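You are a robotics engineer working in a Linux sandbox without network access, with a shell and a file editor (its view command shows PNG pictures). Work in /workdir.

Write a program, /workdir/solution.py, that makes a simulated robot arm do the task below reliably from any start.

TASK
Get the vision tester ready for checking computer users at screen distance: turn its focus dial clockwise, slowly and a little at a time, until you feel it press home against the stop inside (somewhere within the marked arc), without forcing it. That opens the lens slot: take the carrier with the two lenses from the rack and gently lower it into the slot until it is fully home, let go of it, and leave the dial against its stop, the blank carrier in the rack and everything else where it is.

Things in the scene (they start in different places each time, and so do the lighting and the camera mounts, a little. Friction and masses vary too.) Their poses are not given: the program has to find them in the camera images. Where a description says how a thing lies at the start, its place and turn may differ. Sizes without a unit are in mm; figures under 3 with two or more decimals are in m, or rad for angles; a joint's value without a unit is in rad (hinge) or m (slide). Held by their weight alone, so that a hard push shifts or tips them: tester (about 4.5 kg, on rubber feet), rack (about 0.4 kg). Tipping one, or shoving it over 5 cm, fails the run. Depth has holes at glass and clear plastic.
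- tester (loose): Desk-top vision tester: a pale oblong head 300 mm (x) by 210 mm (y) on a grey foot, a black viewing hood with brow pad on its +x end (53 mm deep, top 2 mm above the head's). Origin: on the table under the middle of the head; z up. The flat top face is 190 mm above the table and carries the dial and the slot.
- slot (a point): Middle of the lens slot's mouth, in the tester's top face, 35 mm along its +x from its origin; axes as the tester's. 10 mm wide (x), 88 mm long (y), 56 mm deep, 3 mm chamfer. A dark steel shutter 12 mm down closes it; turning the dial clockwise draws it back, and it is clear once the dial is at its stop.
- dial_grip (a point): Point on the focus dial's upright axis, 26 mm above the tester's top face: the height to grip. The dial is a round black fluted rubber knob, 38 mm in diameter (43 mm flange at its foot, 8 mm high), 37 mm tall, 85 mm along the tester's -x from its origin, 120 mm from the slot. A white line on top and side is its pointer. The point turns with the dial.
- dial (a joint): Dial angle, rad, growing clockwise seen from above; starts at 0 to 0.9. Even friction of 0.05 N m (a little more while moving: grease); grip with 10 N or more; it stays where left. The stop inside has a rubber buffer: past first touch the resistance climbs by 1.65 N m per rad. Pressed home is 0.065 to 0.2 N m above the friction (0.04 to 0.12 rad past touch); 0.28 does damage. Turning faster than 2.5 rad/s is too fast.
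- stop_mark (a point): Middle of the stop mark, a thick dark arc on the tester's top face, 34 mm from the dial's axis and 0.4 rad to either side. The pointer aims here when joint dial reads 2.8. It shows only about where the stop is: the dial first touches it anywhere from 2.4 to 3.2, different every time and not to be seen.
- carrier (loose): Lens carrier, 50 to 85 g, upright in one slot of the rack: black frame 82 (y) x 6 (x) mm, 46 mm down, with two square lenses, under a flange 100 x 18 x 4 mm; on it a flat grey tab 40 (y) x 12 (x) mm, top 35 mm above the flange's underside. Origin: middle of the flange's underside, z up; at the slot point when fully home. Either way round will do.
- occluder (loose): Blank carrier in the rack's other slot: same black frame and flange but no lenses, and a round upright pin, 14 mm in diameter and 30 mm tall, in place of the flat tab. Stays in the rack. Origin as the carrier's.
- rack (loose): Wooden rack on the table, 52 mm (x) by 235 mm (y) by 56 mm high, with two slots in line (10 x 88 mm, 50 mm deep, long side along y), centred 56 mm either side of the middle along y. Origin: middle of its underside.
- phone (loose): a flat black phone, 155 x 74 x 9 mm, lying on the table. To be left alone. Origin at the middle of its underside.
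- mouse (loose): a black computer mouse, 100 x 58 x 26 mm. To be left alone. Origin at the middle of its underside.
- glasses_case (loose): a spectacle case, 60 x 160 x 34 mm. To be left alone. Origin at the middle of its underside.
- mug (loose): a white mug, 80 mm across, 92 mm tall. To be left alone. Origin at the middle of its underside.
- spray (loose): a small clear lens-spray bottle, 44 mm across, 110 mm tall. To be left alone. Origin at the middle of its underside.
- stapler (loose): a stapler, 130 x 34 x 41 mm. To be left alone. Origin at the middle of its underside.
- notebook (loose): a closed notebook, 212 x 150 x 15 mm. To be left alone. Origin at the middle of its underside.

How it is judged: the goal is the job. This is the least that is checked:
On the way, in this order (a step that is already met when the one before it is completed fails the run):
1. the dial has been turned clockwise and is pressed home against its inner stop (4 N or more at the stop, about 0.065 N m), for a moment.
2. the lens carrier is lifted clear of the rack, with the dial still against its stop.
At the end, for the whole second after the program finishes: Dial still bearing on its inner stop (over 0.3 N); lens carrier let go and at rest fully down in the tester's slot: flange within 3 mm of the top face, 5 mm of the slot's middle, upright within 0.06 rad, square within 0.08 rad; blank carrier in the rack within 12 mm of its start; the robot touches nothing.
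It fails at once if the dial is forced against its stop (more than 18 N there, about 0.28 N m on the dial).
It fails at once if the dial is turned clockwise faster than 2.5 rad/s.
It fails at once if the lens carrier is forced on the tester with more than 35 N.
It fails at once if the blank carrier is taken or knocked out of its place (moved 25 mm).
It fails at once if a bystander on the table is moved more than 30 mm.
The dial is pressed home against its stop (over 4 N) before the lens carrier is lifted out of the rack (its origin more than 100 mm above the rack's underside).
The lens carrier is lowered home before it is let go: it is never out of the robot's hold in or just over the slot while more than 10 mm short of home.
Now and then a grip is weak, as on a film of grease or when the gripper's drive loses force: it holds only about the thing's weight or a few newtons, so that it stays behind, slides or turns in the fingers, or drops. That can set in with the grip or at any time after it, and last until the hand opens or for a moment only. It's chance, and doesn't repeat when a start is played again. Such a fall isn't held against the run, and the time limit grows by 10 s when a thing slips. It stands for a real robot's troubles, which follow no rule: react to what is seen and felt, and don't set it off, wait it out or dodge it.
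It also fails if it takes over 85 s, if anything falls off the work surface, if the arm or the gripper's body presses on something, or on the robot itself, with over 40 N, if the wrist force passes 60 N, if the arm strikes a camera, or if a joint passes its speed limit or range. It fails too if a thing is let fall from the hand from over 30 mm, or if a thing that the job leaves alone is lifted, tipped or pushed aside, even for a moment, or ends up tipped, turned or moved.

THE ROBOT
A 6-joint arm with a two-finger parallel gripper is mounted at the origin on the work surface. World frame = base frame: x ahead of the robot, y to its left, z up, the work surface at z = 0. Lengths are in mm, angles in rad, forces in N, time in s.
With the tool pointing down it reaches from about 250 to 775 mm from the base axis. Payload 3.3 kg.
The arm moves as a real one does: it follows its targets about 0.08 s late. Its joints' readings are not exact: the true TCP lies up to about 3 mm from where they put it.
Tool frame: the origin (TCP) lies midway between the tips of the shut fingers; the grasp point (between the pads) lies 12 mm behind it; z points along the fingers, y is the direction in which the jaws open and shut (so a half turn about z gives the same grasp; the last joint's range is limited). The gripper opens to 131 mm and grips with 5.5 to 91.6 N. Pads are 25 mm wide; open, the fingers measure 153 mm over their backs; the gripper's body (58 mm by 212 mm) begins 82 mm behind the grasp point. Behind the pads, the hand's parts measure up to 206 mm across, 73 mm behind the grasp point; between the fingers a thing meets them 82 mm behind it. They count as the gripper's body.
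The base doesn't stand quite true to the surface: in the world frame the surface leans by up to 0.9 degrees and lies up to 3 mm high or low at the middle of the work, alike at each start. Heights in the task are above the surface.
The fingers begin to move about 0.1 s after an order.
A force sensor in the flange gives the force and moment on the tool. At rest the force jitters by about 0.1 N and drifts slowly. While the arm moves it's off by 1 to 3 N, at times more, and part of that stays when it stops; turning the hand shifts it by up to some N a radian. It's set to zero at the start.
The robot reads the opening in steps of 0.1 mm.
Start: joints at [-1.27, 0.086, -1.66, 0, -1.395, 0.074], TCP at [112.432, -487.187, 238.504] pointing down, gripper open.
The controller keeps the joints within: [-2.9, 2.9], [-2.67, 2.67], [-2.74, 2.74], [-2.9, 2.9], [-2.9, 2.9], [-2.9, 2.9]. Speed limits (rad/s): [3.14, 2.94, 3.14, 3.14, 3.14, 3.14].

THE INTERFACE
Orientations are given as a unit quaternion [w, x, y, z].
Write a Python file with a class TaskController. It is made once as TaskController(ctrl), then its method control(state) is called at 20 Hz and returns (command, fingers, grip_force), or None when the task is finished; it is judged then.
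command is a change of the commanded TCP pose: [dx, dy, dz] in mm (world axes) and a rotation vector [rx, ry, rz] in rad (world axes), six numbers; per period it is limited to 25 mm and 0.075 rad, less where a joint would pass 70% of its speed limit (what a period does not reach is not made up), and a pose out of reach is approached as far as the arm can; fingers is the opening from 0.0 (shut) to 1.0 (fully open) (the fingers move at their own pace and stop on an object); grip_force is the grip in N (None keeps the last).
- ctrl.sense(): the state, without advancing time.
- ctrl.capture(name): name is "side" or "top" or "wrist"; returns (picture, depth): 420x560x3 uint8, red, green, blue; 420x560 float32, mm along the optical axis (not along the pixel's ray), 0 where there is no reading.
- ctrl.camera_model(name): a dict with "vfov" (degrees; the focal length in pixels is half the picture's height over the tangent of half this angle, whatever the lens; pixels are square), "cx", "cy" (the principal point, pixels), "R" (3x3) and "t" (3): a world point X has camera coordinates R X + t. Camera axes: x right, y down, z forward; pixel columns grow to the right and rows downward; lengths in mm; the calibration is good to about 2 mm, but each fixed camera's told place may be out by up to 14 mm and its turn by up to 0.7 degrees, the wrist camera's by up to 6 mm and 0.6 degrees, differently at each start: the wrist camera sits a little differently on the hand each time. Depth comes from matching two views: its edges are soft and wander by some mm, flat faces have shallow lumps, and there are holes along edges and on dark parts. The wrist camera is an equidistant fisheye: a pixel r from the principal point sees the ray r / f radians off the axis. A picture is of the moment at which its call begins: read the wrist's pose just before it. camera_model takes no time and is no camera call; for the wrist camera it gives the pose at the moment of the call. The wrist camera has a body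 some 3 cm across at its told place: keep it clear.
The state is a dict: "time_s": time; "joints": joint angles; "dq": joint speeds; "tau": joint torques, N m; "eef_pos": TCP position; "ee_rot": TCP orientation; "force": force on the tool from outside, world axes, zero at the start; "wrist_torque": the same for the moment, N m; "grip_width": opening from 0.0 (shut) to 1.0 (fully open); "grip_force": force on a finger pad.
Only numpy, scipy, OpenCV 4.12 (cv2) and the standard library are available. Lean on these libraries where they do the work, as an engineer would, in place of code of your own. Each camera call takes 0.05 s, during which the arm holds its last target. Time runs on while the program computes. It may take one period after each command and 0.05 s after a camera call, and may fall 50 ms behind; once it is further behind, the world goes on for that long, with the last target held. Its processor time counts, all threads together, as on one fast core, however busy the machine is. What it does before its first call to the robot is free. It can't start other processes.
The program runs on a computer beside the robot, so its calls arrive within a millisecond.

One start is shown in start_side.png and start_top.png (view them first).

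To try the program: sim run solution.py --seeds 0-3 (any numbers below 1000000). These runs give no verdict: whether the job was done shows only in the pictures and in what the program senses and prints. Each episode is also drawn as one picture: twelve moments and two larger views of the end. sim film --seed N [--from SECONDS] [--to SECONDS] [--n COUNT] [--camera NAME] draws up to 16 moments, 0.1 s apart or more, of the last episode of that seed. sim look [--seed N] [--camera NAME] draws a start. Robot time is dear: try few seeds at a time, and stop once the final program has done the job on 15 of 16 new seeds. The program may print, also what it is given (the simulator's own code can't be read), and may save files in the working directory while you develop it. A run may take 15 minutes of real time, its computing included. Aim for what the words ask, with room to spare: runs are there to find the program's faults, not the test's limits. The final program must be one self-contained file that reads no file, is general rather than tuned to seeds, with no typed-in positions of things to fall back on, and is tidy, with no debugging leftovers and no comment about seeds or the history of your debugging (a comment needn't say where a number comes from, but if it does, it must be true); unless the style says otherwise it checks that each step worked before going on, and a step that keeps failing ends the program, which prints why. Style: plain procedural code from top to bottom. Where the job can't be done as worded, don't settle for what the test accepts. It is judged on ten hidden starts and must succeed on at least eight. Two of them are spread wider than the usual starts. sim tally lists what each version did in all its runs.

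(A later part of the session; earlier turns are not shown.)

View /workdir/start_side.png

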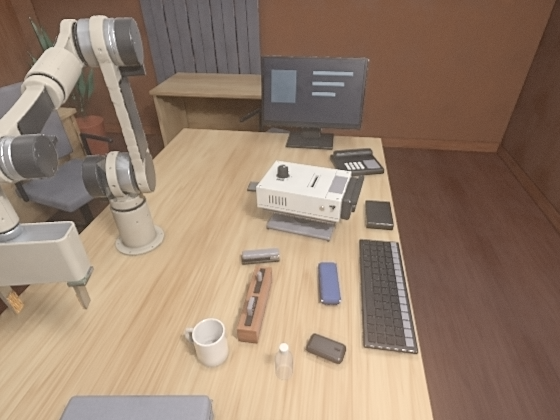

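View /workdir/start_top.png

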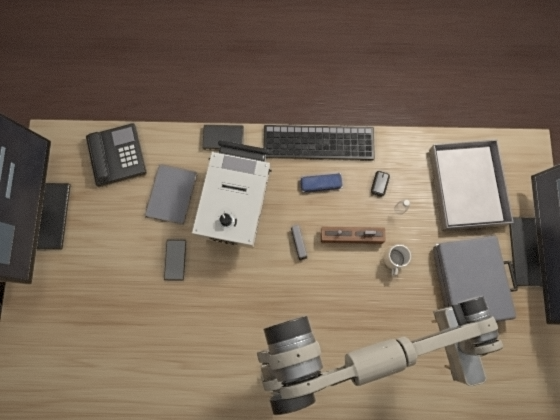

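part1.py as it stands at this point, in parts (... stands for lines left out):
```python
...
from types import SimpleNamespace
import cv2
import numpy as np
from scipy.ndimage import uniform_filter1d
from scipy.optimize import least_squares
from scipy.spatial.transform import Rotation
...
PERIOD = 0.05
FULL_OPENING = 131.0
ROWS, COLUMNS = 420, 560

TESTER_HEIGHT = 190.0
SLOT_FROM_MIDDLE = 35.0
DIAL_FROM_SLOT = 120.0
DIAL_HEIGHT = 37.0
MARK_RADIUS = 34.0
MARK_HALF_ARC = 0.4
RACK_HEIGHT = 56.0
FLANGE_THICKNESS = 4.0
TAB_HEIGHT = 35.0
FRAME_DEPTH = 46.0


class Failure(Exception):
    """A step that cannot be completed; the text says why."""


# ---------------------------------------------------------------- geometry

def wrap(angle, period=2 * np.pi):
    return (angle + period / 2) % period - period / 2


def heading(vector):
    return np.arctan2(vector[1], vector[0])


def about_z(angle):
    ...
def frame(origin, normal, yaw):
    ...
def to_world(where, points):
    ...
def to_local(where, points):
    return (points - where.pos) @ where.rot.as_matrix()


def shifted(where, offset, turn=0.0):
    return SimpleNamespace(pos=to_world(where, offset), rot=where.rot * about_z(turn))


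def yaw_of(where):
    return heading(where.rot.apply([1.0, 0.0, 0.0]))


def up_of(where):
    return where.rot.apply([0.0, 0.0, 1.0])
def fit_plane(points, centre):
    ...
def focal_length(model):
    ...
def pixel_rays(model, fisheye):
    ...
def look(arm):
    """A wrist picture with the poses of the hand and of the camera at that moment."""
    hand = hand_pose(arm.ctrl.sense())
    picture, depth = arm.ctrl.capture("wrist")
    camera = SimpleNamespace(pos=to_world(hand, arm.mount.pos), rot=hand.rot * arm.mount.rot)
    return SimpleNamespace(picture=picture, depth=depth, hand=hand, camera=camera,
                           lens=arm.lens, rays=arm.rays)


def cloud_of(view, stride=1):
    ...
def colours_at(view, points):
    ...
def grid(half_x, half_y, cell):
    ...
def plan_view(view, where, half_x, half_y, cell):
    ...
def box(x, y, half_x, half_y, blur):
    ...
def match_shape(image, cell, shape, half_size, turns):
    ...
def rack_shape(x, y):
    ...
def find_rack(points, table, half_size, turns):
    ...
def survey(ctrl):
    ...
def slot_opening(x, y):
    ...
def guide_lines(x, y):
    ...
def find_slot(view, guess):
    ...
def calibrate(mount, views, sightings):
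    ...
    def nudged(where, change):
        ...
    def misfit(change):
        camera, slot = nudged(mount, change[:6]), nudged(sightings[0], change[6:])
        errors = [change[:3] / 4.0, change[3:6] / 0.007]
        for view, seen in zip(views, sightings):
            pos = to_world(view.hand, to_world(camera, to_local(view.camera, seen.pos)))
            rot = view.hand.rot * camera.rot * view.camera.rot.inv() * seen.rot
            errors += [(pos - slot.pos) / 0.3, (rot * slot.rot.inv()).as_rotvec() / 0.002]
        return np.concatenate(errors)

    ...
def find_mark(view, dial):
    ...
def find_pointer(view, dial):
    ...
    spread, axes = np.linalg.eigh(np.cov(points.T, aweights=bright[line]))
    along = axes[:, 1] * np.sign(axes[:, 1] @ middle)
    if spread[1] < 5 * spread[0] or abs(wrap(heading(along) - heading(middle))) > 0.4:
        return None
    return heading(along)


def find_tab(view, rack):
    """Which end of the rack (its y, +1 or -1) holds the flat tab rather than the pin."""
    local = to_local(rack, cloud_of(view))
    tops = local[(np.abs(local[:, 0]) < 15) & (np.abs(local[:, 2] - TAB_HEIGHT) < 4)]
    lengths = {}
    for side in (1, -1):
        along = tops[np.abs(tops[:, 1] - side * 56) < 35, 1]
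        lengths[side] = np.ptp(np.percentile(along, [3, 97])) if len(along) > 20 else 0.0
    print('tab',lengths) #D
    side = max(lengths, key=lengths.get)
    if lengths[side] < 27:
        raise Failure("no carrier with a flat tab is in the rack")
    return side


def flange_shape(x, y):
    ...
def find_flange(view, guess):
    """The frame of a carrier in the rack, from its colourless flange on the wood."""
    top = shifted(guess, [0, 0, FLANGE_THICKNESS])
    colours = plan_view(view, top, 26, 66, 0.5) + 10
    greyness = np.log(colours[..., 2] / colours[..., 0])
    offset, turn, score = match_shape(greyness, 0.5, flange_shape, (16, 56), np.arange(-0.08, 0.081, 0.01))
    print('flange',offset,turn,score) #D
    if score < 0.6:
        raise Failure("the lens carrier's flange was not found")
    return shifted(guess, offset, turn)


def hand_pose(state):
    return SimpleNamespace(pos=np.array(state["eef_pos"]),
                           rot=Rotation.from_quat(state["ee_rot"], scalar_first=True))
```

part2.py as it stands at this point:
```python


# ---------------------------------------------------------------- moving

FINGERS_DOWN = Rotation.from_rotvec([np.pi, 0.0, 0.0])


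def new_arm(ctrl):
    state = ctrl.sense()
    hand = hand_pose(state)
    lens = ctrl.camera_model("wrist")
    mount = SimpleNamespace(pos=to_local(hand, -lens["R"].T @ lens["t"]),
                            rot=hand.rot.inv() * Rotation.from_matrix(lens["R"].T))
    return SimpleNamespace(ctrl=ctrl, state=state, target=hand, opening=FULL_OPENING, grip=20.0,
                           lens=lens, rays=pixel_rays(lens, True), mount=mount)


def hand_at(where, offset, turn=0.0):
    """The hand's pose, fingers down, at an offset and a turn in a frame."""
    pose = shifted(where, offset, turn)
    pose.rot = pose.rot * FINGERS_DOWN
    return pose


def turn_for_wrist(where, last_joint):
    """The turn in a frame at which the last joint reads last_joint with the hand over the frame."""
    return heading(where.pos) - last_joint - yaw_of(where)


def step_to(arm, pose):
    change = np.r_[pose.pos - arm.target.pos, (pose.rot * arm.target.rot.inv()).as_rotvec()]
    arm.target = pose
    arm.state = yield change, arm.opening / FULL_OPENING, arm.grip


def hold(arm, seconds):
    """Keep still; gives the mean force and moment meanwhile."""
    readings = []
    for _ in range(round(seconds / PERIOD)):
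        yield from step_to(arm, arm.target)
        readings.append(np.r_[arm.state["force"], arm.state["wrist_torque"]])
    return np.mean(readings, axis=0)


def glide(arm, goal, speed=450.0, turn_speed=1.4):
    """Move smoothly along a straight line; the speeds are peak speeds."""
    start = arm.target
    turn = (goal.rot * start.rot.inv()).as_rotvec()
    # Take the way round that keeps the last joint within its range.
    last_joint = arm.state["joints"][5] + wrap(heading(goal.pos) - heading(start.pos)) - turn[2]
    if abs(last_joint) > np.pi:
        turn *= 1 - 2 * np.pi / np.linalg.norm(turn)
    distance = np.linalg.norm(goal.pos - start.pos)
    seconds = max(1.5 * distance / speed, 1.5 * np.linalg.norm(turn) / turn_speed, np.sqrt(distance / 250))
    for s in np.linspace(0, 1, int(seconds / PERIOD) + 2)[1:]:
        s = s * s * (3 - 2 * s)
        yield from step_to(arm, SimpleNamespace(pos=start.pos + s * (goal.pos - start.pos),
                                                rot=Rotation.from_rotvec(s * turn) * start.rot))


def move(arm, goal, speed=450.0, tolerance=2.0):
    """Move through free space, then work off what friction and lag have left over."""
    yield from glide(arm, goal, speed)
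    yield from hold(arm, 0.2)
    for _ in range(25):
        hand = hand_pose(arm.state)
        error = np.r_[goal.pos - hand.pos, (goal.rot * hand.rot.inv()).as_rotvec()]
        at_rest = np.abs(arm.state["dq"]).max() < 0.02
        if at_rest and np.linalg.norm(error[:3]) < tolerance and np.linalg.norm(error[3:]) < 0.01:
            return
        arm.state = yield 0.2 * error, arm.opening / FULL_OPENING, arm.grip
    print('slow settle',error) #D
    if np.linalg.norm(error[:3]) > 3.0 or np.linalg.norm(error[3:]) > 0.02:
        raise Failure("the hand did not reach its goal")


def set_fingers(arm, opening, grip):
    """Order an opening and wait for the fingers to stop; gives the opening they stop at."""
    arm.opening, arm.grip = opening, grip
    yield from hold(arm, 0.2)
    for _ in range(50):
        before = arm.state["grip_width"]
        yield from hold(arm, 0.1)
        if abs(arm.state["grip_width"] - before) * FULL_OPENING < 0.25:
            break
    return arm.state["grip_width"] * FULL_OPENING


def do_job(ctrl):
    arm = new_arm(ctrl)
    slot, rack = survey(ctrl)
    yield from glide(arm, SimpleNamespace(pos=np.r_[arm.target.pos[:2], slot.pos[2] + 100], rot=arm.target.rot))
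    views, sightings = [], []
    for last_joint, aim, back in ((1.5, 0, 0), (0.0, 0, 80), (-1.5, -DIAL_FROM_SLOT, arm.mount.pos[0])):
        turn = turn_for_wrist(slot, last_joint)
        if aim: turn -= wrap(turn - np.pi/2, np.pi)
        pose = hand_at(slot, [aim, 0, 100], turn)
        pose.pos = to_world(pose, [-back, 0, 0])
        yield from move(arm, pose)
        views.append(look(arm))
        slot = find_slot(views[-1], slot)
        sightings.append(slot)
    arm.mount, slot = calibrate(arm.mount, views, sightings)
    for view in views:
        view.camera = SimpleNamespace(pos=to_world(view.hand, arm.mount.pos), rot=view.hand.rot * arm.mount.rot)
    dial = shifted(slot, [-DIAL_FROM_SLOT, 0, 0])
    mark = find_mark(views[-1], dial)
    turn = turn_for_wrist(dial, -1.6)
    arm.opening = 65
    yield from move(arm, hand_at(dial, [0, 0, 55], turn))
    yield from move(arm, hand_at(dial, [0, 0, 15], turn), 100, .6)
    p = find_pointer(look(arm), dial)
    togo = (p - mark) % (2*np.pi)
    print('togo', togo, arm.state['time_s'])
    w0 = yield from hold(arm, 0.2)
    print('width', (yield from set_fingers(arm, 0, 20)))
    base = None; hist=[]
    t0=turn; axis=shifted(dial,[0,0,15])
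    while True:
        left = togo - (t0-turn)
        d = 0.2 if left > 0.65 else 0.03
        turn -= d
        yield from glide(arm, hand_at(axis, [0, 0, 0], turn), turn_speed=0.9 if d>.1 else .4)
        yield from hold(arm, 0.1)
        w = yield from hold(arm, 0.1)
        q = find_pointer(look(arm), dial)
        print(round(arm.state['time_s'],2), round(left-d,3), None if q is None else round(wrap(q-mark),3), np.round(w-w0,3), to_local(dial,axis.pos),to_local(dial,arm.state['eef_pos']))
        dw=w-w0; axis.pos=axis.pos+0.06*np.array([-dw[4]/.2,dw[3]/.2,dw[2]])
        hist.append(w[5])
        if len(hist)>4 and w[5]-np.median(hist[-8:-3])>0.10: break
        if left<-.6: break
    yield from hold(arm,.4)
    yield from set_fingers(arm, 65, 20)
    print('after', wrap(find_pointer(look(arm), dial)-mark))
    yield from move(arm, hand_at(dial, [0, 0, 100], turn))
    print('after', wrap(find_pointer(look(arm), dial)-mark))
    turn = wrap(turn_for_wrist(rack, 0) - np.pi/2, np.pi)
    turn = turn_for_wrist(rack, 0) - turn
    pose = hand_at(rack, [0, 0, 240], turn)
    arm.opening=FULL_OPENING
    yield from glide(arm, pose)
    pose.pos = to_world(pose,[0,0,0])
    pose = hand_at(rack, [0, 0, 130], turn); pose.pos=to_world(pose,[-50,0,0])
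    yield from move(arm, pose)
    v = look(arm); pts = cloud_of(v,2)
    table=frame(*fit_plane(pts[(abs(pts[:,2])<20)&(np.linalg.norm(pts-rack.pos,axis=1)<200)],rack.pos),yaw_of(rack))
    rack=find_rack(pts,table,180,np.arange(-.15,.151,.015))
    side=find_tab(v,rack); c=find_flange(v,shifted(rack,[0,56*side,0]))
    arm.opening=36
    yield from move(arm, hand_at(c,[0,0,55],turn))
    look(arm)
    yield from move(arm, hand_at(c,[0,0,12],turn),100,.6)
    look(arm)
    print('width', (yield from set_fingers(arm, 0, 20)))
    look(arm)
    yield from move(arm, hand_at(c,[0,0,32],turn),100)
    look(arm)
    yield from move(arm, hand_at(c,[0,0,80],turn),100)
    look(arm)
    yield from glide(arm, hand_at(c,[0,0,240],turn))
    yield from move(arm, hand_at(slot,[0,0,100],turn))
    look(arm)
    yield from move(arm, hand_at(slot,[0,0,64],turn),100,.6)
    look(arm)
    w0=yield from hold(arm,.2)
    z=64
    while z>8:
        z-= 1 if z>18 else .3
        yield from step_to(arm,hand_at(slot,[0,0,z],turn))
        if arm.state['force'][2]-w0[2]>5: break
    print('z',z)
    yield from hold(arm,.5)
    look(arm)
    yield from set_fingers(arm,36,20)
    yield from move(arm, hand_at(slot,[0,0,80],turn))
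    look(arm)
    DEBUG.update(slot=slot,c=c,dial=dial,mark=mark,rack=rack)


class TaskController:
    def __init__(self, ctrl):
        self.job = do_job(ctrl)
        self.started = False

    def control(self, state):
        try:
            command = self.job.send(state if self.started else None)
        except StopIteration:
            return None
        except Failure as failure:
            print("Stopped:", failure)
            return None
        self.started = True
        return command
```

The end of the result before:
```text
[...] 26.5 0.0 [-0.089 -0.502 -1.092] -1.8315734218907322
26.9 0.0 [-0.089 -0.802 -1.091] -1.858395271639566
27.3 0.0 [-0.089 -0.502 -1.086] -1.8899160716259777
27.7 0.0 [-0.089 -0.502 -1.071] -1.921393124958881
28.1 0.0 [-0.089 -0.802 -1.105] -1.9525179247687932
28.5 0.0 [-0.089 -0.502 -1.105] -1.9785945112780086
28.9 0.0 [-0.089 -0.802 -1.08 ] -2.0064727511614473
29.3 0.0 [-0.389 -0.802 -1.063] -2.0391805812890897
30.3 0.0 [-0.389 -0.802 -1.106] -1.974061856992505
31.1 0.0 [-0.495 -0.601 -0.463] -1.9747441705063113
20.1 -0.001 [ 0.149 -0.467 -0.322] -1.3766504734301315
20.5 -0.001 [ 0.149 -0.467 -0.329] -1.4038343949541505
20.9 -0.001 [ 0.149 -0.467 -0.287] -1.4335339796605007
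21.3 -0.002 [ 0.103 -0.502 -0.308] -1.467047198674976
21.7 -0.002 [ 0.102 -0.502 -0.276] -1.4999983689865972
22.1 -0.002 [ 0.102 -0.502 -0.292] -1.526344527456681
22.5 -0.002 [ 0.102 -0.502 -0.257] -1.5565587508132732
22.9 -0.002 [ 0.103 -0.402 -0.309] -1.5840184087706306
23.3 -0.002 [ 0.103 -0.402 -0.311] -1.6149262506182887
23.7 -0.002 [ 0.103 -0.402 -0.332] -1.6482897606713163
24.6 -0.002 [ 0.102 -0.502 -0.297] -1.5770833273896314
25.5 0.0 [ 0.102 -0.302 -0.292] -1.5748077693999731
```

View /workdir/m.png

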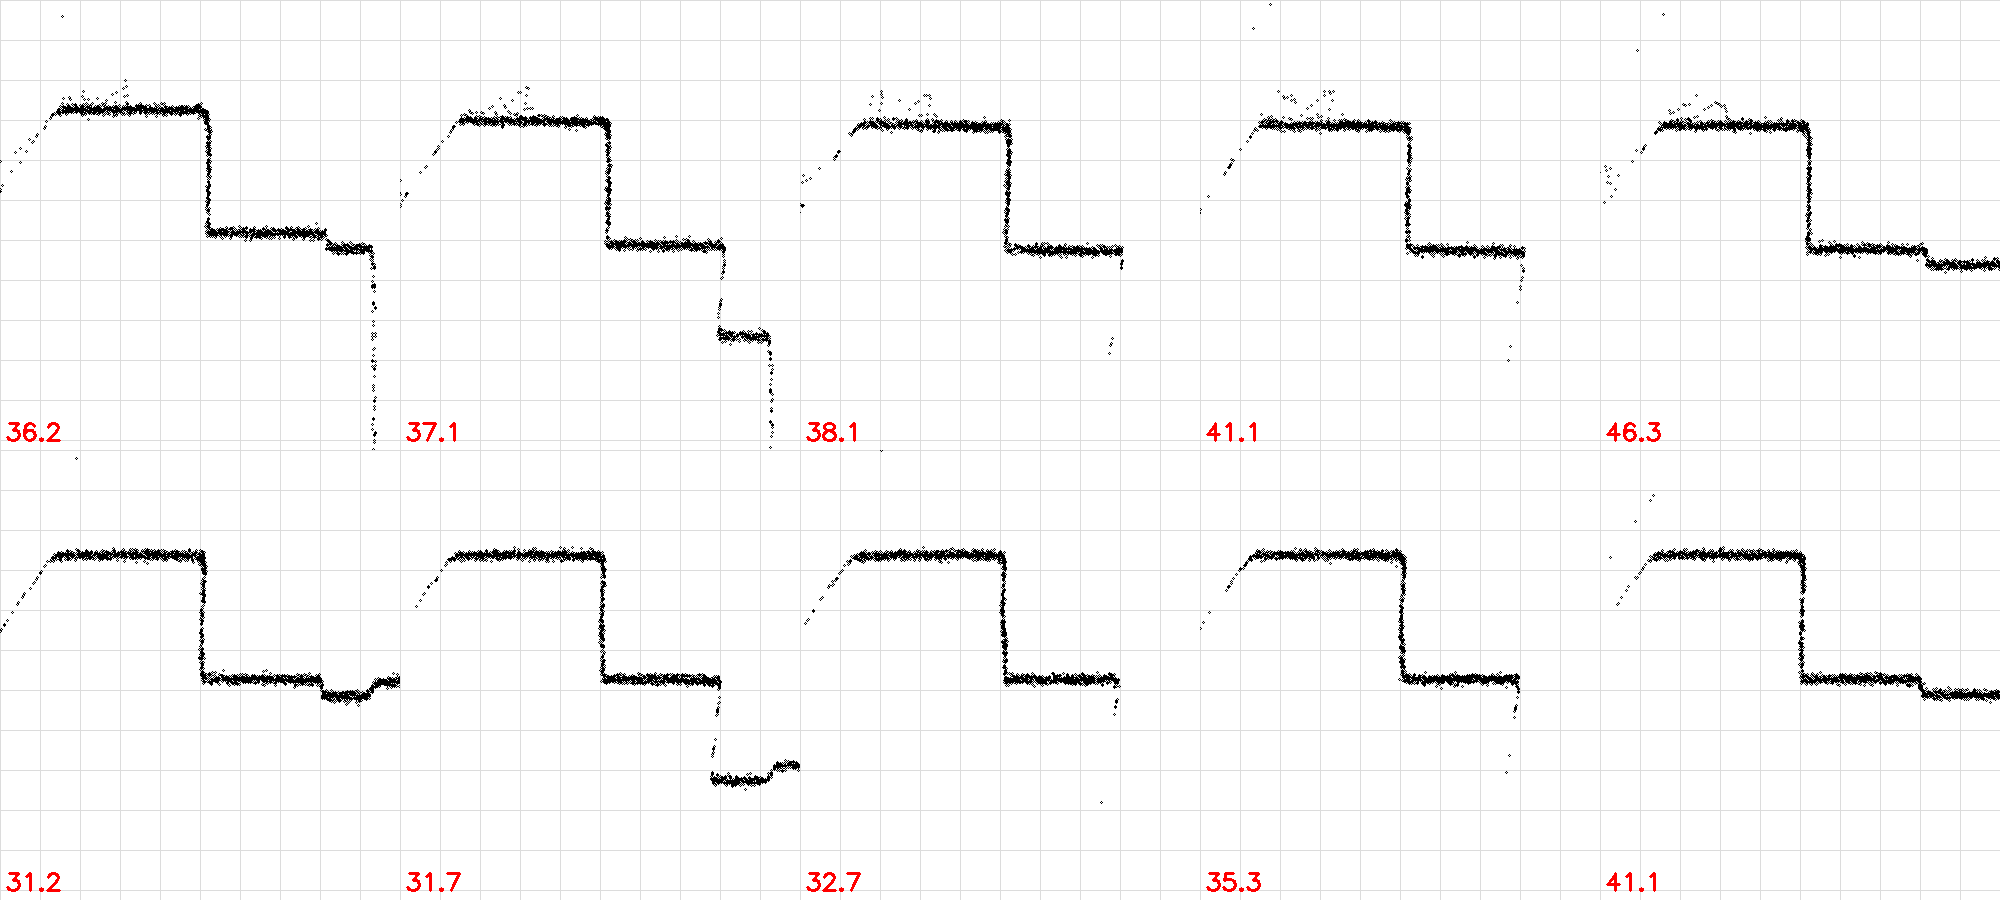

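```bash
cd /workdir; python3 - <<'E'
s=open('part1.py').read()
s=s[:s.index('def hand_pose')]
s=s.replace('''def yaw_of(''','''def compose(outer, inner):
    return SimpleNamespace(pos=to_world(outer, inner.pos), rot=outer.rot * inner.rot)


def inverse(where):
    return SimpleNamespace(pos=to_local(where, np.zeros(3)), rot=where.rot.inv())


def hand_pose(state):
    return SimpleNamespace(pos=np.array(state["eef_pos"]),
                           rot=Rotation.from_quat(state["ee_rot"], scalar_first=True))


def yaw_of(''')
s=s.replace('''    camera = SimpleNamespace(pos=to_world(hand, arm.mount.pos), rot=hand.rot * arm.mount.rot)
    return SimpleNamespace(picture=picture, depth=depth, hand=hand, camera=camera,
''','''    return SimpleNamespace(picture=picture, depth=depth, hand=hand, camera=compose(hand, arm.mount),
''')
s=s.replace('''            pos = to_world(view.hand, to_world(camera, to_local(view.camera, seen.pos)))
            rot = view.hand.rot * camera.rot * view.camera.rot.inv() * seen.rot
            errors += [(pos - slot.pos) / 0.3, (rot * slot.rot.inv()).as_rotvec() / 0.002]
''','''            seen = compose(compose(view.hand, camera), compose(inverse(view.camera), seen))
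            errors += [(seen.pos - slot.pos) / 0.3, (seen.rot * slot.rot.inv()).as_rotvec() / 0.002]
''')
s=s.replace('''def find_tab(view, rack):
    """Which end of the rack (its y, +1 or -1) holds the flat tab rather than the pin."""''','''def find_tab(view, rack):
    """The rack's slot that holds the flat tab rather than the pin, or None."""''')
s=s.replace('''    if lengths[side] < 27:
        raise Failure("no carrier with a flat tab is in the rack")
    return side
''','''    return shifted(rack, [0, side * RACK_SLOT_OFFSET, 0]) if lengths[side] > 27 else None
''').replace('side * 56','side * RACK_SLOT_OFFSET').replace('RACK_HEIGHT = 56.0','RACK_HEIGHT = 56.0\nRACK_SLOT_OFFSET = 56.0')
s=s.replace('''    if score < 0.6:
        raise Failure("the lens carrier's flange was not found")
    return shifted(guess, offset, turn)''','''    return shifted(guess, offset, turn) if score > 0.5 else None''')
s=s.replace('from its colourless flange on the wood.','from its colourless flange on the wood, or None.')
s+='''def outline_distances(points, y, z, tip):
    """Distances of (y, z) points from the tab's top, the tab's end and the flange's top,
    for a carrier moved by y and z and tipped about its x."""
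    dy, dz = points[:, 0] - y, points[:, 1] - z
    along, up = np.cos(tip) * dy + np.sin(tip) * dz, np.cos(tip) * dz - np.sin(tip) * dy
    return np.array([np.hypot(along - np.clip(along, -20, 20), up - TAB_HEIGHT),
                     np.hypot(along - 20, up - np.clip(up, FLANGE_THICKNESS, TAB_HEIGHT)),
                     np.hypot(along - np.clip(along, 20, 50), up - FLANGE_THICKNESS)])


def find_carrier(view, guess):
    """The frame of a carrier that may have slid or tipped in its own plane, or None.

    The camera must be on the +y side of guess.
    """
    local = to_local(guess, cloud_of(view))
    points = local[(np.abs(local[:, 0]) < 3.5) & (np.abs(local[:, 1] - 20) < 45)
                   & (np.abs(local[:, 2] - 10) < 45), 1:]
    if len(points) < 150:
        return None
    points = points[::len(points) // 150]
    tries = np.mgrid[-15:16:3.0, -24:19:3.0, -0.5:0.51:0.1].reshape(3, -1, 1)
    close = np.clip(1 - outline_distances(points, *tries) / 3, 0, None)
    start = tries[:, np.sqrt(close.sum(axis=2)).sum(axis=0).argmax(), 0]
    fit = least_squares(lambda p: outline_distances(points, *p).min(axis=0), start,
                        loss="arctan", f_scale=1.5, x_scale=[1, 1, 0.03], max_nfev=20)
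    support = (outline_distances(points, *fit.x) < 1.5).mean(axis=1)
    print('carrier',fit.x,support) #D
    if support.min() < 0.06 or support.sum() < 0.5:
        return None
    y, z, tip = fit.x
    return compose(guess, SimpleNamespace(pos=np.array([0, y, z]), rot=Rotation.from_rotvec([tip, 0, 0])))
'''
s=s.replace('FRAME_DEPTH = 46.0\n','''FRAME_DEPTH = 46.0
SHUTTER_DEPTH = 12.0

TRAVEL_HEIGHT = 105.0    # of the fingertips over the tester's top: a held carrier clears the dial
DIAL_GRIP_HEIGHT = 14.0  # of the fingertips over the tester's top
TAB_GRIP_HEIGHT = 10.0   # of the fingertips over the flange's underside
GRIP = 20.0
DIAL_FRICTION = 0.05
HOME_TORQUE = 0.10       # above the friction
TOUCH_FORCE = 4.0
''')
open('part1.py','w').write(s)
E
cat > part2.py <<'E'


# ---------------------------------------------------------------- moving

FINGERS_DOWN = Rotation.from_rotvec([np.pi, 0.0, 0.0])


def new_arm(ctrl):
    state = ctrl.sense()
    hand = hand_pose(state)
    lens = ctrl.camera_model("wrist")
    camera = inverse(SimpleNamespace(pos=lens["t"], rot=Rotation.from_matrix(lens["R"])))
    return SimpleNamespace(ctrl=ctrl, state=state, target=hand, opening=FULL_OPENING, grip=GRIP,
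                           lens=lens, rays=pixel_rays(lens, True), mount=compose(inverse(hand), camera))


def opening_of(arm):
    return arm.state["grip_width"] * FULL_OPENING


def hand_at(where, offset, turn=0.0):
    """The hand's pose, fingers down, at an offset and a turn in a frame."""
    pose = shifted(where, offset, turn)
    return SimpleNamespace(pos=pose.pos, rot=pose.rot * FINGERS_DOWN)


def turn_for_wrist(where, last_joint):
    """The turn in a frame at which the last joint reads last_joint with the hand over the frame."""
    return heading(where.pos) - last_joint - yaw_of(where)


def turn_along_y(where, last_joint):
    """The turn that points the hand's x along the frame's +y or -y, whichever is nearer last_joint."""
    turn = turn_for_wrist(where, last_joint)
    return turn - wrap(turn - np.pi / 2, np.pi)


def send(arm, change):
    arm.state = yield change, arm.opening / FULL_OPENING, arm.grip


def difference(goal, pose):
    return np.r_[goal.pos - pose.pos, (goal.rot * pose.rot.inv()).as_rotvec()]


def step_to(arm, pose):
    change = difference(pose, arm.target)
    arm.target = pose
    yield from send(arm, change)


def hold(arm, seconds):
    """Keep still; gives the mean force and moment meanwhile."""
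    readings = []
    for _ in range(round(seconds / PERIOD)):
        yield from send(arm, np.zeros(6))
        readings.append(np.r_[arm.state["force"], arm.state["wrist_torque"]])
    return np.mean(readings, axis=0)


def glide(arm, goal, speed=450.0, turn_speed=1.4, stop=None):
    """Move smoothly along a straight line, at the given peak speeds; False if stop() cut it short."""
    start = arm.target
    shift, turn = np.split(difference(goal, start), 2)
    last_joint = arm.state["joints"][5] + wrap(heading(goal.pos) - heading(start.pos)) - turn[2]
    if abs(last_joint) > np.pi:  # the short way round would run the last joint out of its range
        turn = turn * (1 - 2 * np.pi / np.linalg.norm(turn))
    distance = np.linalg.norm(shift)
    seconds = max(1.5 * distance / speed, 1.5 * np.linalg.norm(turn) / turn_speed, np.sqrt(distance / 220))
    for s in np.linspace(0, 1, int(seconds / PERIOD) + 2)[1:]:
        s = s * s * (3 - 2 * s)
        yield from step_to(arm, SimpleNamespace(pos=start.pos + s * shift,
                                                rot=Rotation.from_rotvec(s * turn) * start.rot))
        if stop and stop():
            return False
    return True


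def settle(arm, tolerance):
    """In free space, work off what friction and lag have left between the hand and its target."""
    yield from hold(arm, 0.2)
    for _ in range(22):
        error = difference(arm.target, hand_pose(arm.state))
        at_rest = np.abs(arm.state["dq"]).max() < 0.02
        if at_rest and np.linalg.norm(error[:3]) < tolerance and np.linalg.norm(error[3:]) < 0.01:
            return
        yield from send(arm, 0.2 * error * (np.abs(error) > [0.3, 0.3, 0.3, 0.002, 0.002, 0.002]))
    print('slow settle',error) #D
    if np.linalg.norm(error[:3]) > 4.0 or np.linalg.norm(error[3:]) > 0.03:
        raise Failure("the hand did not reach its goal")


def move(arm, goal, speed=450.0, tolerance=2.5):
    yield from glide(arm, goal, speed)
    yield from settle(arm, tolerance)


def rise_to(arm, height, speed=450.0, stop=None):
    """Go straight up to a world height, unless the hand is about there already."""
    if arm.target.pos[2] > height - 10:
        return True
    goal = SimpleNamespace(pos=np.r_[arm.target.pos[:2], height], rot=arm.target.rot)
    return (yield from glide(arm, goal, speed, stop=stop))


def reach_down(arm, goal):
    """Bring the open fingers slowly round a thing; False, and back again, if they meet something."""
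    start, rest = arm.target, arm.state["force"]
    if (yield from glide(arm, goal, 70.0, stop=lambda: np.linalg.norm(arm.state["force"] - rest) > 7)):
        yield from settle(arm, 0.8)
        return True
    yield from move(arm, start, 70.0)
    return False


def set_fingers(arm, opening):
    """Order an opening and wait for the fingers to stop; gives the opening they stop at."""
    arm.opening = opening
    yield from hold(arm, 0.2)
    for _ in range(30):
        before = opening_of(arm)
        yield from hold(arm, 0.1)
        if abs(opening_of(arm) - before) < 0.25:
            break
    return opening_of(arm)


# ---------------------------------------------------------------- the dial

def study_tester(arm, slot):
    """Look at the tester from three sides, which also calibrates the wrist camera.

    Gives the frames of the slot and of the dial; the dial's x points at the stop mark.
    """
    views, sightings = [], []
    for aim, turn, back in ((0.0, turn_for_wrist(slot, 1.4), 0.0),
                            (0.0, turn_for_wrist(slot, 0.0), arm.mount.pos[0]),
                            (-DIAL_FROM_SLOT, turn_along_y(slot, -1.3), arm.mount.pos[0])):
        yield from move(arm, shifted(hand_at(slot, [aim, 0, TRAVEL_HEIGHT], turn), [-back, 0, 0]))
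        views.append(look(arm))
        slot = find_slot(views[-1], slot)
        sightings.append(slot)
    arm.mount, slot = calibrate(arm.mount, views, sightings)
    over_dial = views[-1]
    over_dial.camera = compose(over_dial.hand, arm.mount)
    dial = shifted(slot, [-DIAL_FROM_SLOT, 0, 0])
    return slot, shifted(dial, [0, 0, 0], find_mark(over_dial, dial))


def read_dial(arm, dial):
    """The clockwise angle that the pointer has still to go to the middle of the mark, or None."""
    direction = find_pointer(look(arm), dial)
    return None if direction is None else 1.2 + wrap(direction - 1.2)


def feel_dial(arm, dial, seconds):
    """The moment with which the dial resists a clockwise turn, plus the sensor's offset."""
    return (yield from hold(arm, seconds))[3:] @ up_of(dial)


def wind_dial(arm, dial, turn, to_go, zero):
    """Turn the gripped dial in small steps, feeling and looking after each.

    Gives the moment felt once it is pressed home, or None if it slips in the fingers. The sensor's
    offset wanders as the hand turns, so the rise is taken against readings from a little way back.
    """
    turned, rise, history = 0.0, 0.0, []
    while to_go - turned > -MARK_HALF_ARC - 0.3:
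        before_arc = to_go - turned - MARK_HALF_ARC - 0.12
        step = np.clip(before_arc, 0.04, 0.2) if rise < 0.03 else 0.02
        turned += step
        yield from glide(arm, hand_at(dial, [0, 0, DIAL_GRIP_HEIGHT], turn - turned),
                         turn_speed=0.4 + 2.5 * step)
        seen = read_dial(arm, dial)
        yield from hold(arm, PERIOD)
        moment = yield from feel_dial(arm, dial, 0.1)
        free = [felt for where, felt in history if 0.15 < turned - where < 0.45]
        rise = moment - (np.median(free) if free else zero + DIAL_FRICTION)
        history.append((turned, moment))
        print('  %.1f go %.3f lag %s M %.3f rise %.3f F %s g %.0f'%(arm.state['time_s'],to_go-turned,None if seen is None else round(seen-to_go+turned,3),moment-zero,rise,np.round(arm.state['force'],1),arm.state['grip_force'])) #D
        if rise > HOME_TORQUE:
            return (yield from feel_dial(arm, dial, 0.3))
        if seen is not None and seen - (to_go - turned) > 0.06 + step / 4:
            print("The dial slips in the fingers.")
            return None
    print("No stop was felt within the marked arc.")
    return None


def press_dial_home(arm, dial):
    """Turn the dial against its stop and let go; gives the pointer's reading there."""
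    arm.opening = 62.0
    for _ in range(5):
        to_go = read_dial(arm, dial)
        room = 2.6 - (to_go if to_go is not None else 2.9) - MARK_HALF_ARC - 0.3
        turn = turn_for_wrist(dial, np.clip(arm.state["joints"][5], -2.5, room))
        yield from move(arm, hand_at(dial, [0, 0, DIAL_HEIGHT + 15], turn))
        if not (yield from reach_down(arm, hand_at(dial, [0, 0, DIAL_GRIP_HEIGHT], turn))):
            continue
        zero = yield from feel_dial(arm, dial, 0.25)
        width = yield from set_fingers(arm, 0.0)
        to_go = read_dial(arm, dial)
        pressed = None
        if 33 < width < 45 and to_go is not None:
            pressed = yield from wind_dial(arm, dial, turn, to_go, zero)
        yield from set_fingers(arm, 62.0)
        released = yield from feel_dial(arm, dial, 0.25)
        to_go = read_dial(arm, dial)
        yield from rise_to(arm, dial.pos[2] + DIAL_HEIGHT + 15, 120.0)
        print('released',pressed and pressed-released,to_go) #D
        if (pressed is not None and pressed - released > DIAL_FRICTION + 0.075
                and to_go is not None and abs(to_go) < MARK_HALF_ARC + 0.2):
            return to_go
    raise Failure("the dial could not be pressed home against its stop")


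# ---------------------------------------------------------------- the carrier

def facing_camera(carrier, hand):
    """The carrier's frame, which is the same either way round, with +y on the camera's side."""
    toward = carrier.rot.apply([0, 1, 0]) @ hand.rot.apply([1, 0, 0]) > 0
    return shifted(carrier, [0, 0, 0], 0.0 if toward else np.pi)


def grip_is_empty(arm):
    return opening_of(arm) < 9.0


def check_hold(arm, held):
    """The carrier's frame in the hand's axes, measured starting from held; None if it is gone."""
    if grip_is_empty(arm):
        return None
    view = look(arm)
    carrier = find_carrier(view, compose(view.hand, held))
    return carrier and compose(inverse(view.hand), carrier)


def search_rack(arm, rack):
    """Look down on the rack; gives its frame, and the lens carrier's if that stands in it."""
    arm.opening = 70.0
    pose = shifted(hand_at(rack, [0, 0, 130], turn_along_y(rack, 0.5)), [-50, 0, 0])
    if np.linalg.norm(pose.pos[:2] - arm.target.pos[:2]) > 120:
        yield from glide(arm, SimpleNamespace(pos=np.r_[pose.pos[:2], arm.target.pos[2]], rot=pose.rot))
    yield from move(arm, pose)
    view = look(arm)
    points = cloud_of(view, 2)
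    foot = to_world(rack, [0, 0, -RACK_HEIGHT])
    on_table = (np.abs(points[:, 2] - foot[2]) < 22) & (np.linalg.norm(points - foot, axis=1) < 200)
    table = frame(*fit_plane(points[on_table], foot), yaw_of(rack))
    rack = find_rack(points, table, 190, np.arange(-0.15, 0.151, 0.015))
    tab = find_tab(view, rack)
    return rack, tab and find_flange(view, tab)


def take_from_rack(arm, carrier):
    """Draw the carrier out of the rack; gives its frame in the hand, or None if it did not come."""
    carrier = facing_camera(carrier, arm.target)
    grasp = hand_at(carrier, [0, 0, TAB_GRIP_HEIGHT], np.pi / 2)
    held = compose(inverse(grasp), carrier)

    def raised(height):
        return shifted(grasp, [0, 0, -height])

    arm.opening = 34.0
    yield from move(arm, raised(40))
    if not (yield from reach_down(arm, grasp)):
        return None
    if (yield from set_fingers(arm, 0.0)) < 15:
        held = check_hold(arm, held)
        if held:
            # With the frame still guided by the rack, see whether the grip bears the carrier.
            yield from glide(arm, raised(32), 55.0)
            lifted = check_hold(arm, held)
            if lifted and np.linalg.norm(lifted.pos - held.pos) < 3 and arm.state["grip_force"] > GRIP / 2:
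                yield from glide(arm, raised(FRAME_DEPTH + 10), 60.0)
                return lifted
            print("The carrier slips in the fingers.")
            if lifted:
                yield from glide(arm, raised(np.clip(lifted.pos[2] - held.pos[2] + 1, 0, 32)), 45.0)
    yield from set_fingers(arm, 34.0)
    yield from glide(arm, raised(45), 120.0)
    return None


def carry_to_slot(arm, slot, held):
    """Hang the carrier just over the slot; gives its frame in the hand and its frame when home.

    Both are None if it is lost on the way.
    """
    home = shifted(slot, [0, 0, 0], turn_along_y(slot, 1.1) - np.pi / 2)

    def hand_for(height):
        return compose(shifted(home, [0, 0, height]), inverse(held))

    def lost():
        return grip_is_empty(arm)

    travel = hand_for(TRAVEL_HEIGHT - TAB_GRIP_HEIGHT)
    if ((yield from rise_to(arm, travel.pos[2], stop=lost)) and (yield from glide(arm, travel, stop=lost))):
        held = check_hold(arm, held)
        if held and (yield from glide(arm, hand_for(FRAME_DEPTH + 8), 100.0, stop=lost)):
            return held, home
    return None, None


def lower_into_slot(arm, home, held):
    """Lower the carrier by feel until its flange sits on the tester; False if it leaves the hand."""
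    for _ in range(4):
        held = check_hold(arm, held)
        if not held:
            return False
        height = FRAME_DEPTH + 6
        yield from move(arm, compose(shifted(home, [0, 0, height]), inverse(held)), 60.0, 0.8)
        rest = (yield from hold(arm, 0.15))[:3]
        push = np.zeros(3)
        while height > -2.5 and push[2] < TOUCH_FORCE and np.linalg.norm(push) < 3 * TOUCH_FORCE:
            if grip_is_empty(arm):
                return False
            speed = 12.0 if height > FRAME_DEPTH - SHUTTER_DEPTH - 2 else np.clip(3 * height, 5.0, 22.0)
            height -= speed * PERIOD
            yield from step_to(arm, compose(shifted(home, [0, 0, height]), inverse(held)))
            push = arm.state["force"] - rest
        yield from hold(arm, 0.1)
        held = check_hold(arm, held)
        if not held:
            return False
        short = to_local(home, compose(hand_pose(arm.state), held).pos)
        print('lowered',height,push,short) #D
        if short[2] < 1.5:
            return True
        print(f"The carrier stopped {short[2]:.0f} mm short of home.")
        sideways = np.r_[push[:2], 0.0]
        home = SimpleNamespace(pos=home.pos + sideways / max(np.linalg.norm(sideways), 2.0), rot=home.rot)
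        yield from glide(arm, compose(shifted(home, [0, 0, FRAME_DEPTH + 8]), inverse(held)), 60.0)
    raise Failure("the carrier does not go down into the slot")


def carrier_is_home(arm, slot):
    """Look from above whether the carrier sits fully down in the slot."""
    arm.opening = 70.0
    yield from move(arm, hand_at(slot, [0, 0, 80], turn_along_y(slot, 1.1)))
    view = look(arm)
    home = facing_camera(slot, view.hand)
    carrier = find_carrier(view, home)
    if not carrier:
        return False
    error = compose(inverse(home), carrier)
    return abs(error.pos[1]) < 4.5 and abs(error.pos[2]) < 2.5 and error.rot.magnitude() < 0.05


# ---------------------------------------------------------------- the job

def do_job(ctrl):
    arm = new_arm(ctrl)
    slot, rack = survey(ctrl)
    yield from rise_to(arm, slot.pos[2] + TRAVEL_HEIGHT)
    slot, dial = yield from study_tester(arm, slot)
    travel_height = slot.pos[2] + TRAVEL_HEIGHT
    DEBUG.update(slot=slot,dial=dial) #D

    at_stop = yield from press_dial_home(arm, dial)
    print("The dial is against its stop.")

    yield from rise_to(arm, travel_height)
    for _ in range(5):
        rack, carrier = yield from search_rack(arm, rack)
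        DEBUG.update(rack=rack) #D
        if not carrier:
            raise Failure("the lens carrier is not in the rack")
        held = yield from take_from_rack(arm, carrier)
        if not held:
            continue
        held, home = yield from carry_to_slot(arm, slot, held)
        if not held or not (yield from lower_into_slot(arm, home, held)):
            print("The carrier has left the hand.", arm.state['time_s'], arm.state['eef_pos'])
        yield from set_fingers(arm, 34.0)
        yield from rise_to(arm, slot.pos[2] + 80, 150.0)
        if (yield from carrier_is_home(arm, slot)):
            break
    else:
        raise Failure("the lens carrier keeps slipping")

    reading = read_dial(arm, dial)
    print('dial at end',reading,at_stop) #D
    if reading is not None and reading > at_stop + 0.06:
        yield from press_dial_home(arm, dial)
    print("Done: the dial is at its stop and the lens carrier is home.")


class TaskController:
    def __init__(self, ctrl):
        self.job = do_job(ctrl)
        self.started = False

    def control(self, state):
        try:
            command = self.job.send(state if self.started else None)
        except StopIteration:
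            return None
        except Failure as failure:
            print("Stopped:", failure)
            return None
        self.started = True
        return command
E
cat part1.py part2.py wrap.py > dev.py; sim run dev.py --seeds 2-5 > o.txt; grep -v '^    slot' o.txt | awk '/ go /{b[n++]=$0;next}{if(n){for(i=(n>7?n-7:0);i<n;i++)print b[i];n=0};print}'
```

```text
seed 2: ran (42.3 s, 0.25 s of it while the program computed)
  peaks (forces smoothed over 0.04 s; joint_speed as a share of its limit): {'wrist_N': 17.7, 'joint_speed': 0.44}
  printed:
    ID 5925
    rack [ 192. -328.    0.] 0.029203673205104863 0.8268876075744629
    calib [ 5.305 -1.892  0.095  0.003  0.002 -0.002  4.777 -4.238 -0.655  0.    -0.004  0.002] [ 1.3 -0.5  0.   0.4  0.2 -0.3 -0.1  0.1  1.2 -0.3  0.3  0.   0.1 -0.  -0.3 -0.2 -0.3 -0.  -0.1 -0.1 -0.9  0.5 -0.1  0. ]
    mark 0.13830067 -1.5533430342749532
      20.6 go -0.160 lag 0.013 M 0.022 rise -0.005 F [ -8.1 -12.2   7.4] g 20
      20.9 go -0.200 lag 0.019 M 0.021 rise -0.006 F [ -8.2 -12.4   7.5] g 20
      21.3 go -0.240 lag 0.019 M 0.046 rise 0.018 F [ -8.9 -12.1   7.5] g 20
      21.6 go -0.280 lag 0.022 M 0.079 rise 0.051 F [ -8.9 -12.4   7.8] g 20
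      21.9 go -0.300 lag 0.013 M 0.100 rise 0.072 F [ -9.  -12.6   7.6] g 20
      22.2 go -0.320 lag 0.013 M 0.126 rise 0.098 F [ -8.9 -12.    7.9] g 20
      22.6 go -0.340 lag 0.014 M 0.149 rise 0.120 F [ -9.5 -12.8   7.6] g 20
    released 0.1544945030846004 -0.2785561986759295
    The dial is against its stop.
    rack [-16.  -4.   0.] 0.029999999999999832 0.8804947137832642
    tab {1: np.float64(11.202670442915156), -1: np.float64(34.77953642380532)}
    flange [-5. -3.  0.] 0.009999999999999953 0.9082778096199036
    carrier [ 1.096  0.871 -0.002] [0.418 0.152 0.285]
    carrier [-0.092 -0.018 -0.004] [0.438 0.148 0.265]
    carrier [0.022 0.189 0.003] [0.5   0.188 0.318]
    carrier [ 0.051 -0.138  0.001] [0.503 0.185 0.311]
    carrier [-0.34   0.11  -0.011] [0.429 0.156 0.273]
    lowered -0.5408132384158355 [-1.229 -0.353  4.249] [-0.366  0.169  0.612]
    carrier [ 0.806  0.409 -0.002] [0.43  0.121 0.279]
    dial at end -0.2722115831605345 -0.2785561986759295
    Done: the dial is at its stop and the lens carrier is home.
seed 3: ran (40.62 s, 0.52 s of it while the program computed)
  peaks (forces smoothed over 0.04 s; joint_speed as a share of its limit): {'wrist_N': 11.79, 'joint_speed': 0.48}
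  printed:
    ID 151
    rack [  72. -216.    0.] -0.17079632679489531 0.8927878141403198
    calib [-0.075 -2.013 -0.17  -0.006  0.004  0.001  0.588 -0.886 -0.422 -0.005  0.005 -0.001] [-0.  -0.5 -0.  -0.9  0.6  0.2  0.1 -0.3  0.9 -0.1 -0.1 -0.  -0.4  0.2 -0.7 -0.  -0.1  0.   0.3  0.1 -0.2  0.1  0.2  0. ]
    mark 0.23425055 -1.6057029118347832
      20.2 go 0.071 lag 0.019 M 0.051 rise 0.015 F [-7.2 -8.6  0.7] g 20
      20.6 go 0.031 lag 0.018 M 0.072 rise 0.036 F [-6.9 -8.5  0.8] g 20
      20.9 go 0.011 lag 0.014 M 0.083 rise 0.046 F [-7.4 -8.7  1.1] g 20
      21.2 go -0.009 lag 0.029 M 0.106 rise 0.069 F [-7.5 -8.3  1.1] g 20
      21.5 go -0.029 lag 0.023 M 0.127 rise 0.090 F [-7.5 -8.7  1.4] g 20
      21.8 go -0.049 lag 0.011 M 0.134 rise 0.098 F [-7.8 -8.5  1.6] g 20
      22.1 go -0.069 lag 0.014 M 0.166 rise 0.131 F [-8.2 -8.6  1.2] g 20
    released 0.16622574005775473 0.021556231161379724
    The dial is against its stop.
    rack [ 0. 16.  0.] -0.03000000000000011 0.9558413624763489
    tab {1: np.float64(35.33997975907544), -1: np.float64(9.72649265633703)}
    flange [-5. -2.  0.] -0.010000000000000037 0.8962937593460083
    carrier [ 1.166 -0.35  -0.002] [0.442 0.153 0.276]
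    carrier [-0.243  0.094  0.004] [0.435 0.149 0.279]
    carrier [ 0.189  0.069 -0.005] [0.494 0.173 0.346]
    carrier [-0.32  -0.065  0.001] [0.515 0.168 0.323]
    carrier [-0.146  0.028  0.001] [0.404 0.152 0.291]
    lowered -1.0408132384158355 [-0.741 -0.217  5.239] [-0.158  0.07   0.024]
    carrier [ 0.402  0.133 -0.005] [0.438 0.117 0.284]
    dial at end 0.020250409500702782 0.021556231161379724
    Done: the dial is at its stop and the lens carrier is home.
seed 4: ran (40.53 s, 0.38 s of it while the program computed)
  peaks (forces smoothed over 0.04 s; joint_speed as a share of its limit): {'wrist_N': 8.77, 'joint_speed': 0.46}
  printed:
    ID 922
    rack [ 148. -212.    0.] 0.029203673205104863 0.889828085899353
    calib [-1.194 -1.322 -0.021 -0.004  0.004  0.001  0.239  0.142 -0.534 -0.005  0.002 -0.   ] [-0.3 -0.3 -0.  -0.5  0.6  0.1  0.  -0.   0.8 -0.1  0.2 -0.2 -0.1 -0.  -0.2 -0.  -0.  -0.2  0.   0.  -0.6  0.1 -0.1  0.3]
    mark 0.469379 -1.5533430342749532
      18.0 go 0.120 lag 0.016 M -0.004 rise -0.012 F [-0.2 -8.3 -2.4] g 20
      18.4 go 0.080 lag 0.017 M -0.016 rise -0.024 F [-0.5 -8.7 -2.5] g 20
      18.7 go 0.040 lag 0.018 M 0.022 rise 0.017 F [-1.4 -7.9 -2.6] g 20
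      19.1 go -0.000 lag 0.007 M 0.060 rise 0.054 F [-1.9 -8.3 -2.2] g 20
      19.4 go -0.020 lag 0.006 M 0.075 rise 0.071 F [-2.1 -8.  -1.9] g 20
      19.7 go -0.040 lag 0.008 M 0.092 rise 0.091 F [-2.3 -8.1 -2. ] g 20
      20.0 go -0.060 lag 0.005 M 0.106 rise 0.109 F [-2.6 -8.  -1.7] g 20
    released 0.17667791892510373 0.009477782673807722
    The dial is against its stop.
    rack [12.  0.  0.] -0.03000000000000011 0.9667344689369202
    tab {1: np.float64(11.500446808738815), -1: np.float64(35.91489437129921)}
    flange [-3.5 -3.5  0. ] 0.01999999999999995 0.9078673720359802
    carrier [-0.612  1.05  -0.009] [0.39  0.152 0.317]
    carrier [ 0.308 -0.137  0.016] [0.391 0.161 0.311]
    carrier [-0.321  0.194 -0.01 ] [0.464 0.176 0.353]
    carrier [-0.087 -0.015  0.004] [0.458 0.176 0.353]
    slow settle [ 0.3    0.648  0.904 -0.001 -0.002  0.002]
    carrier [ 0.114 -0.047 -0.006] [0.391 0.161 0.323]
    lowered 0.2091867615841645 [-1.105  0.425  4.065] [1.445 0.259 0.201]
    carrier [ 0.416  0.199 -0.   ] [0.392 0.111 0.327]
    dial at end 0.0006945427470150811 0.009477782673807722
    Done: the dial is at its stop and the lens carrier is home.
seed 5: ran (40.87 s, 0.42 s of it while the program computed)
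  peaks (forces smoothed over 0.04 s; joint_speed as a share of its limit): {'wrist_N': 17.82, 'joint_speed': 0.44}
  printed:
    ID 6433
    rack [  96. -200.    0.] 0.22920367320510504 0.9168882369995117
    calib [-3.287 -3.227  0.192 -0.002  0.001 -0.002  0.784  3.991 -0.565 -0.001  0.001  0.002] [-0.8 -0.8  0.  -0.2  0.1 -0.3 -0.3 -0.2  1.1 -0.1  0.2 -0.   0.2  0.6 -0.3 -0.2 -0.1  0.   0.1 -0.4 -0.8  0.4 -0.   0. ]
    mark 0.15741473 -1.5533430342749532
      19.6 go 0.095 lag 0.016 M -0.126 rise -0.043 F [ -5.6 -16.1   5.8] g 20
      20.0 go 0.055 lag 0.017 M -0.106 rise -0.018 F [ -6.2 -16.2   5.8] g 20
      20.3 go 0.015 lag 0.018 M -0.074 rise 0.019 F [ -6.4 -15.7   5.8] g 20
      20.7 go -0.025 lag 0.021 M -0.045 rise 0.045 F [ -6.6 -16.    5.7] g 20
      21.0 go -0.045 lag 0.006 M -0.024 rise 0.067 F [ -7.1 -15.6   6.3] g 20
      21.3 go -0.065 lag 0.012 M -0.014 rise 0.079 F [ -6.7 -15.6   6.2] g 20
      21.6 go -0.085 lag 0.011 M 0.008 rise 0.104 F [ -7.1 -15.2   5.9] g 20
    released 0.1708783021155362 -0.00020895860470004912
    The dial is against its stop.
    rack [0. 4. 0.] 0.014999999999999847 0.9613527655601501
    tab {1: np.float64(10.549116720370215), -1: np.float64(35.404453065883864)}
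    flange [-6.5 -4.   0. ] -0.02000000000000003 0.8937760591506958
    carrier [ 0.097  1.47  -0.002] [0.414 0.158 0.289]
    carrier [ 0.279 -0.058 -0.004] [0.423 0.153 0.313]
    carrier [-0.068  0.096  0.001] [0.481 0.156 0.331]
    carrier [-0.067 -0.02  -0.005] [0.503 0.174 0.348]
    carrier [-0.482  0.248 -0.013] [0.397 0.141 0.308]
    lowered -0.2908132384158355 [-0.747 -1.47   5.004] [-0.398 -0.387  1.237]
    carrier [-0.603  0.477 -0.005] [0.464 0.108 0.295]
    dial at end 0.01283655542698603 -0.00020895860470004912
    Done: the dial is at its stop and the lens carrier is home.
seed 2 drawn, picture: /workdir/pics/film_13_2.png
seed 3 drawn, picture: /workdir/pics/film_13_3.png
seed 4 drawn, picture: /workdir/pics/film_13_4.png
seed 5 drawn, picture: /workdir/pics/film_13_5.png
4 run
```

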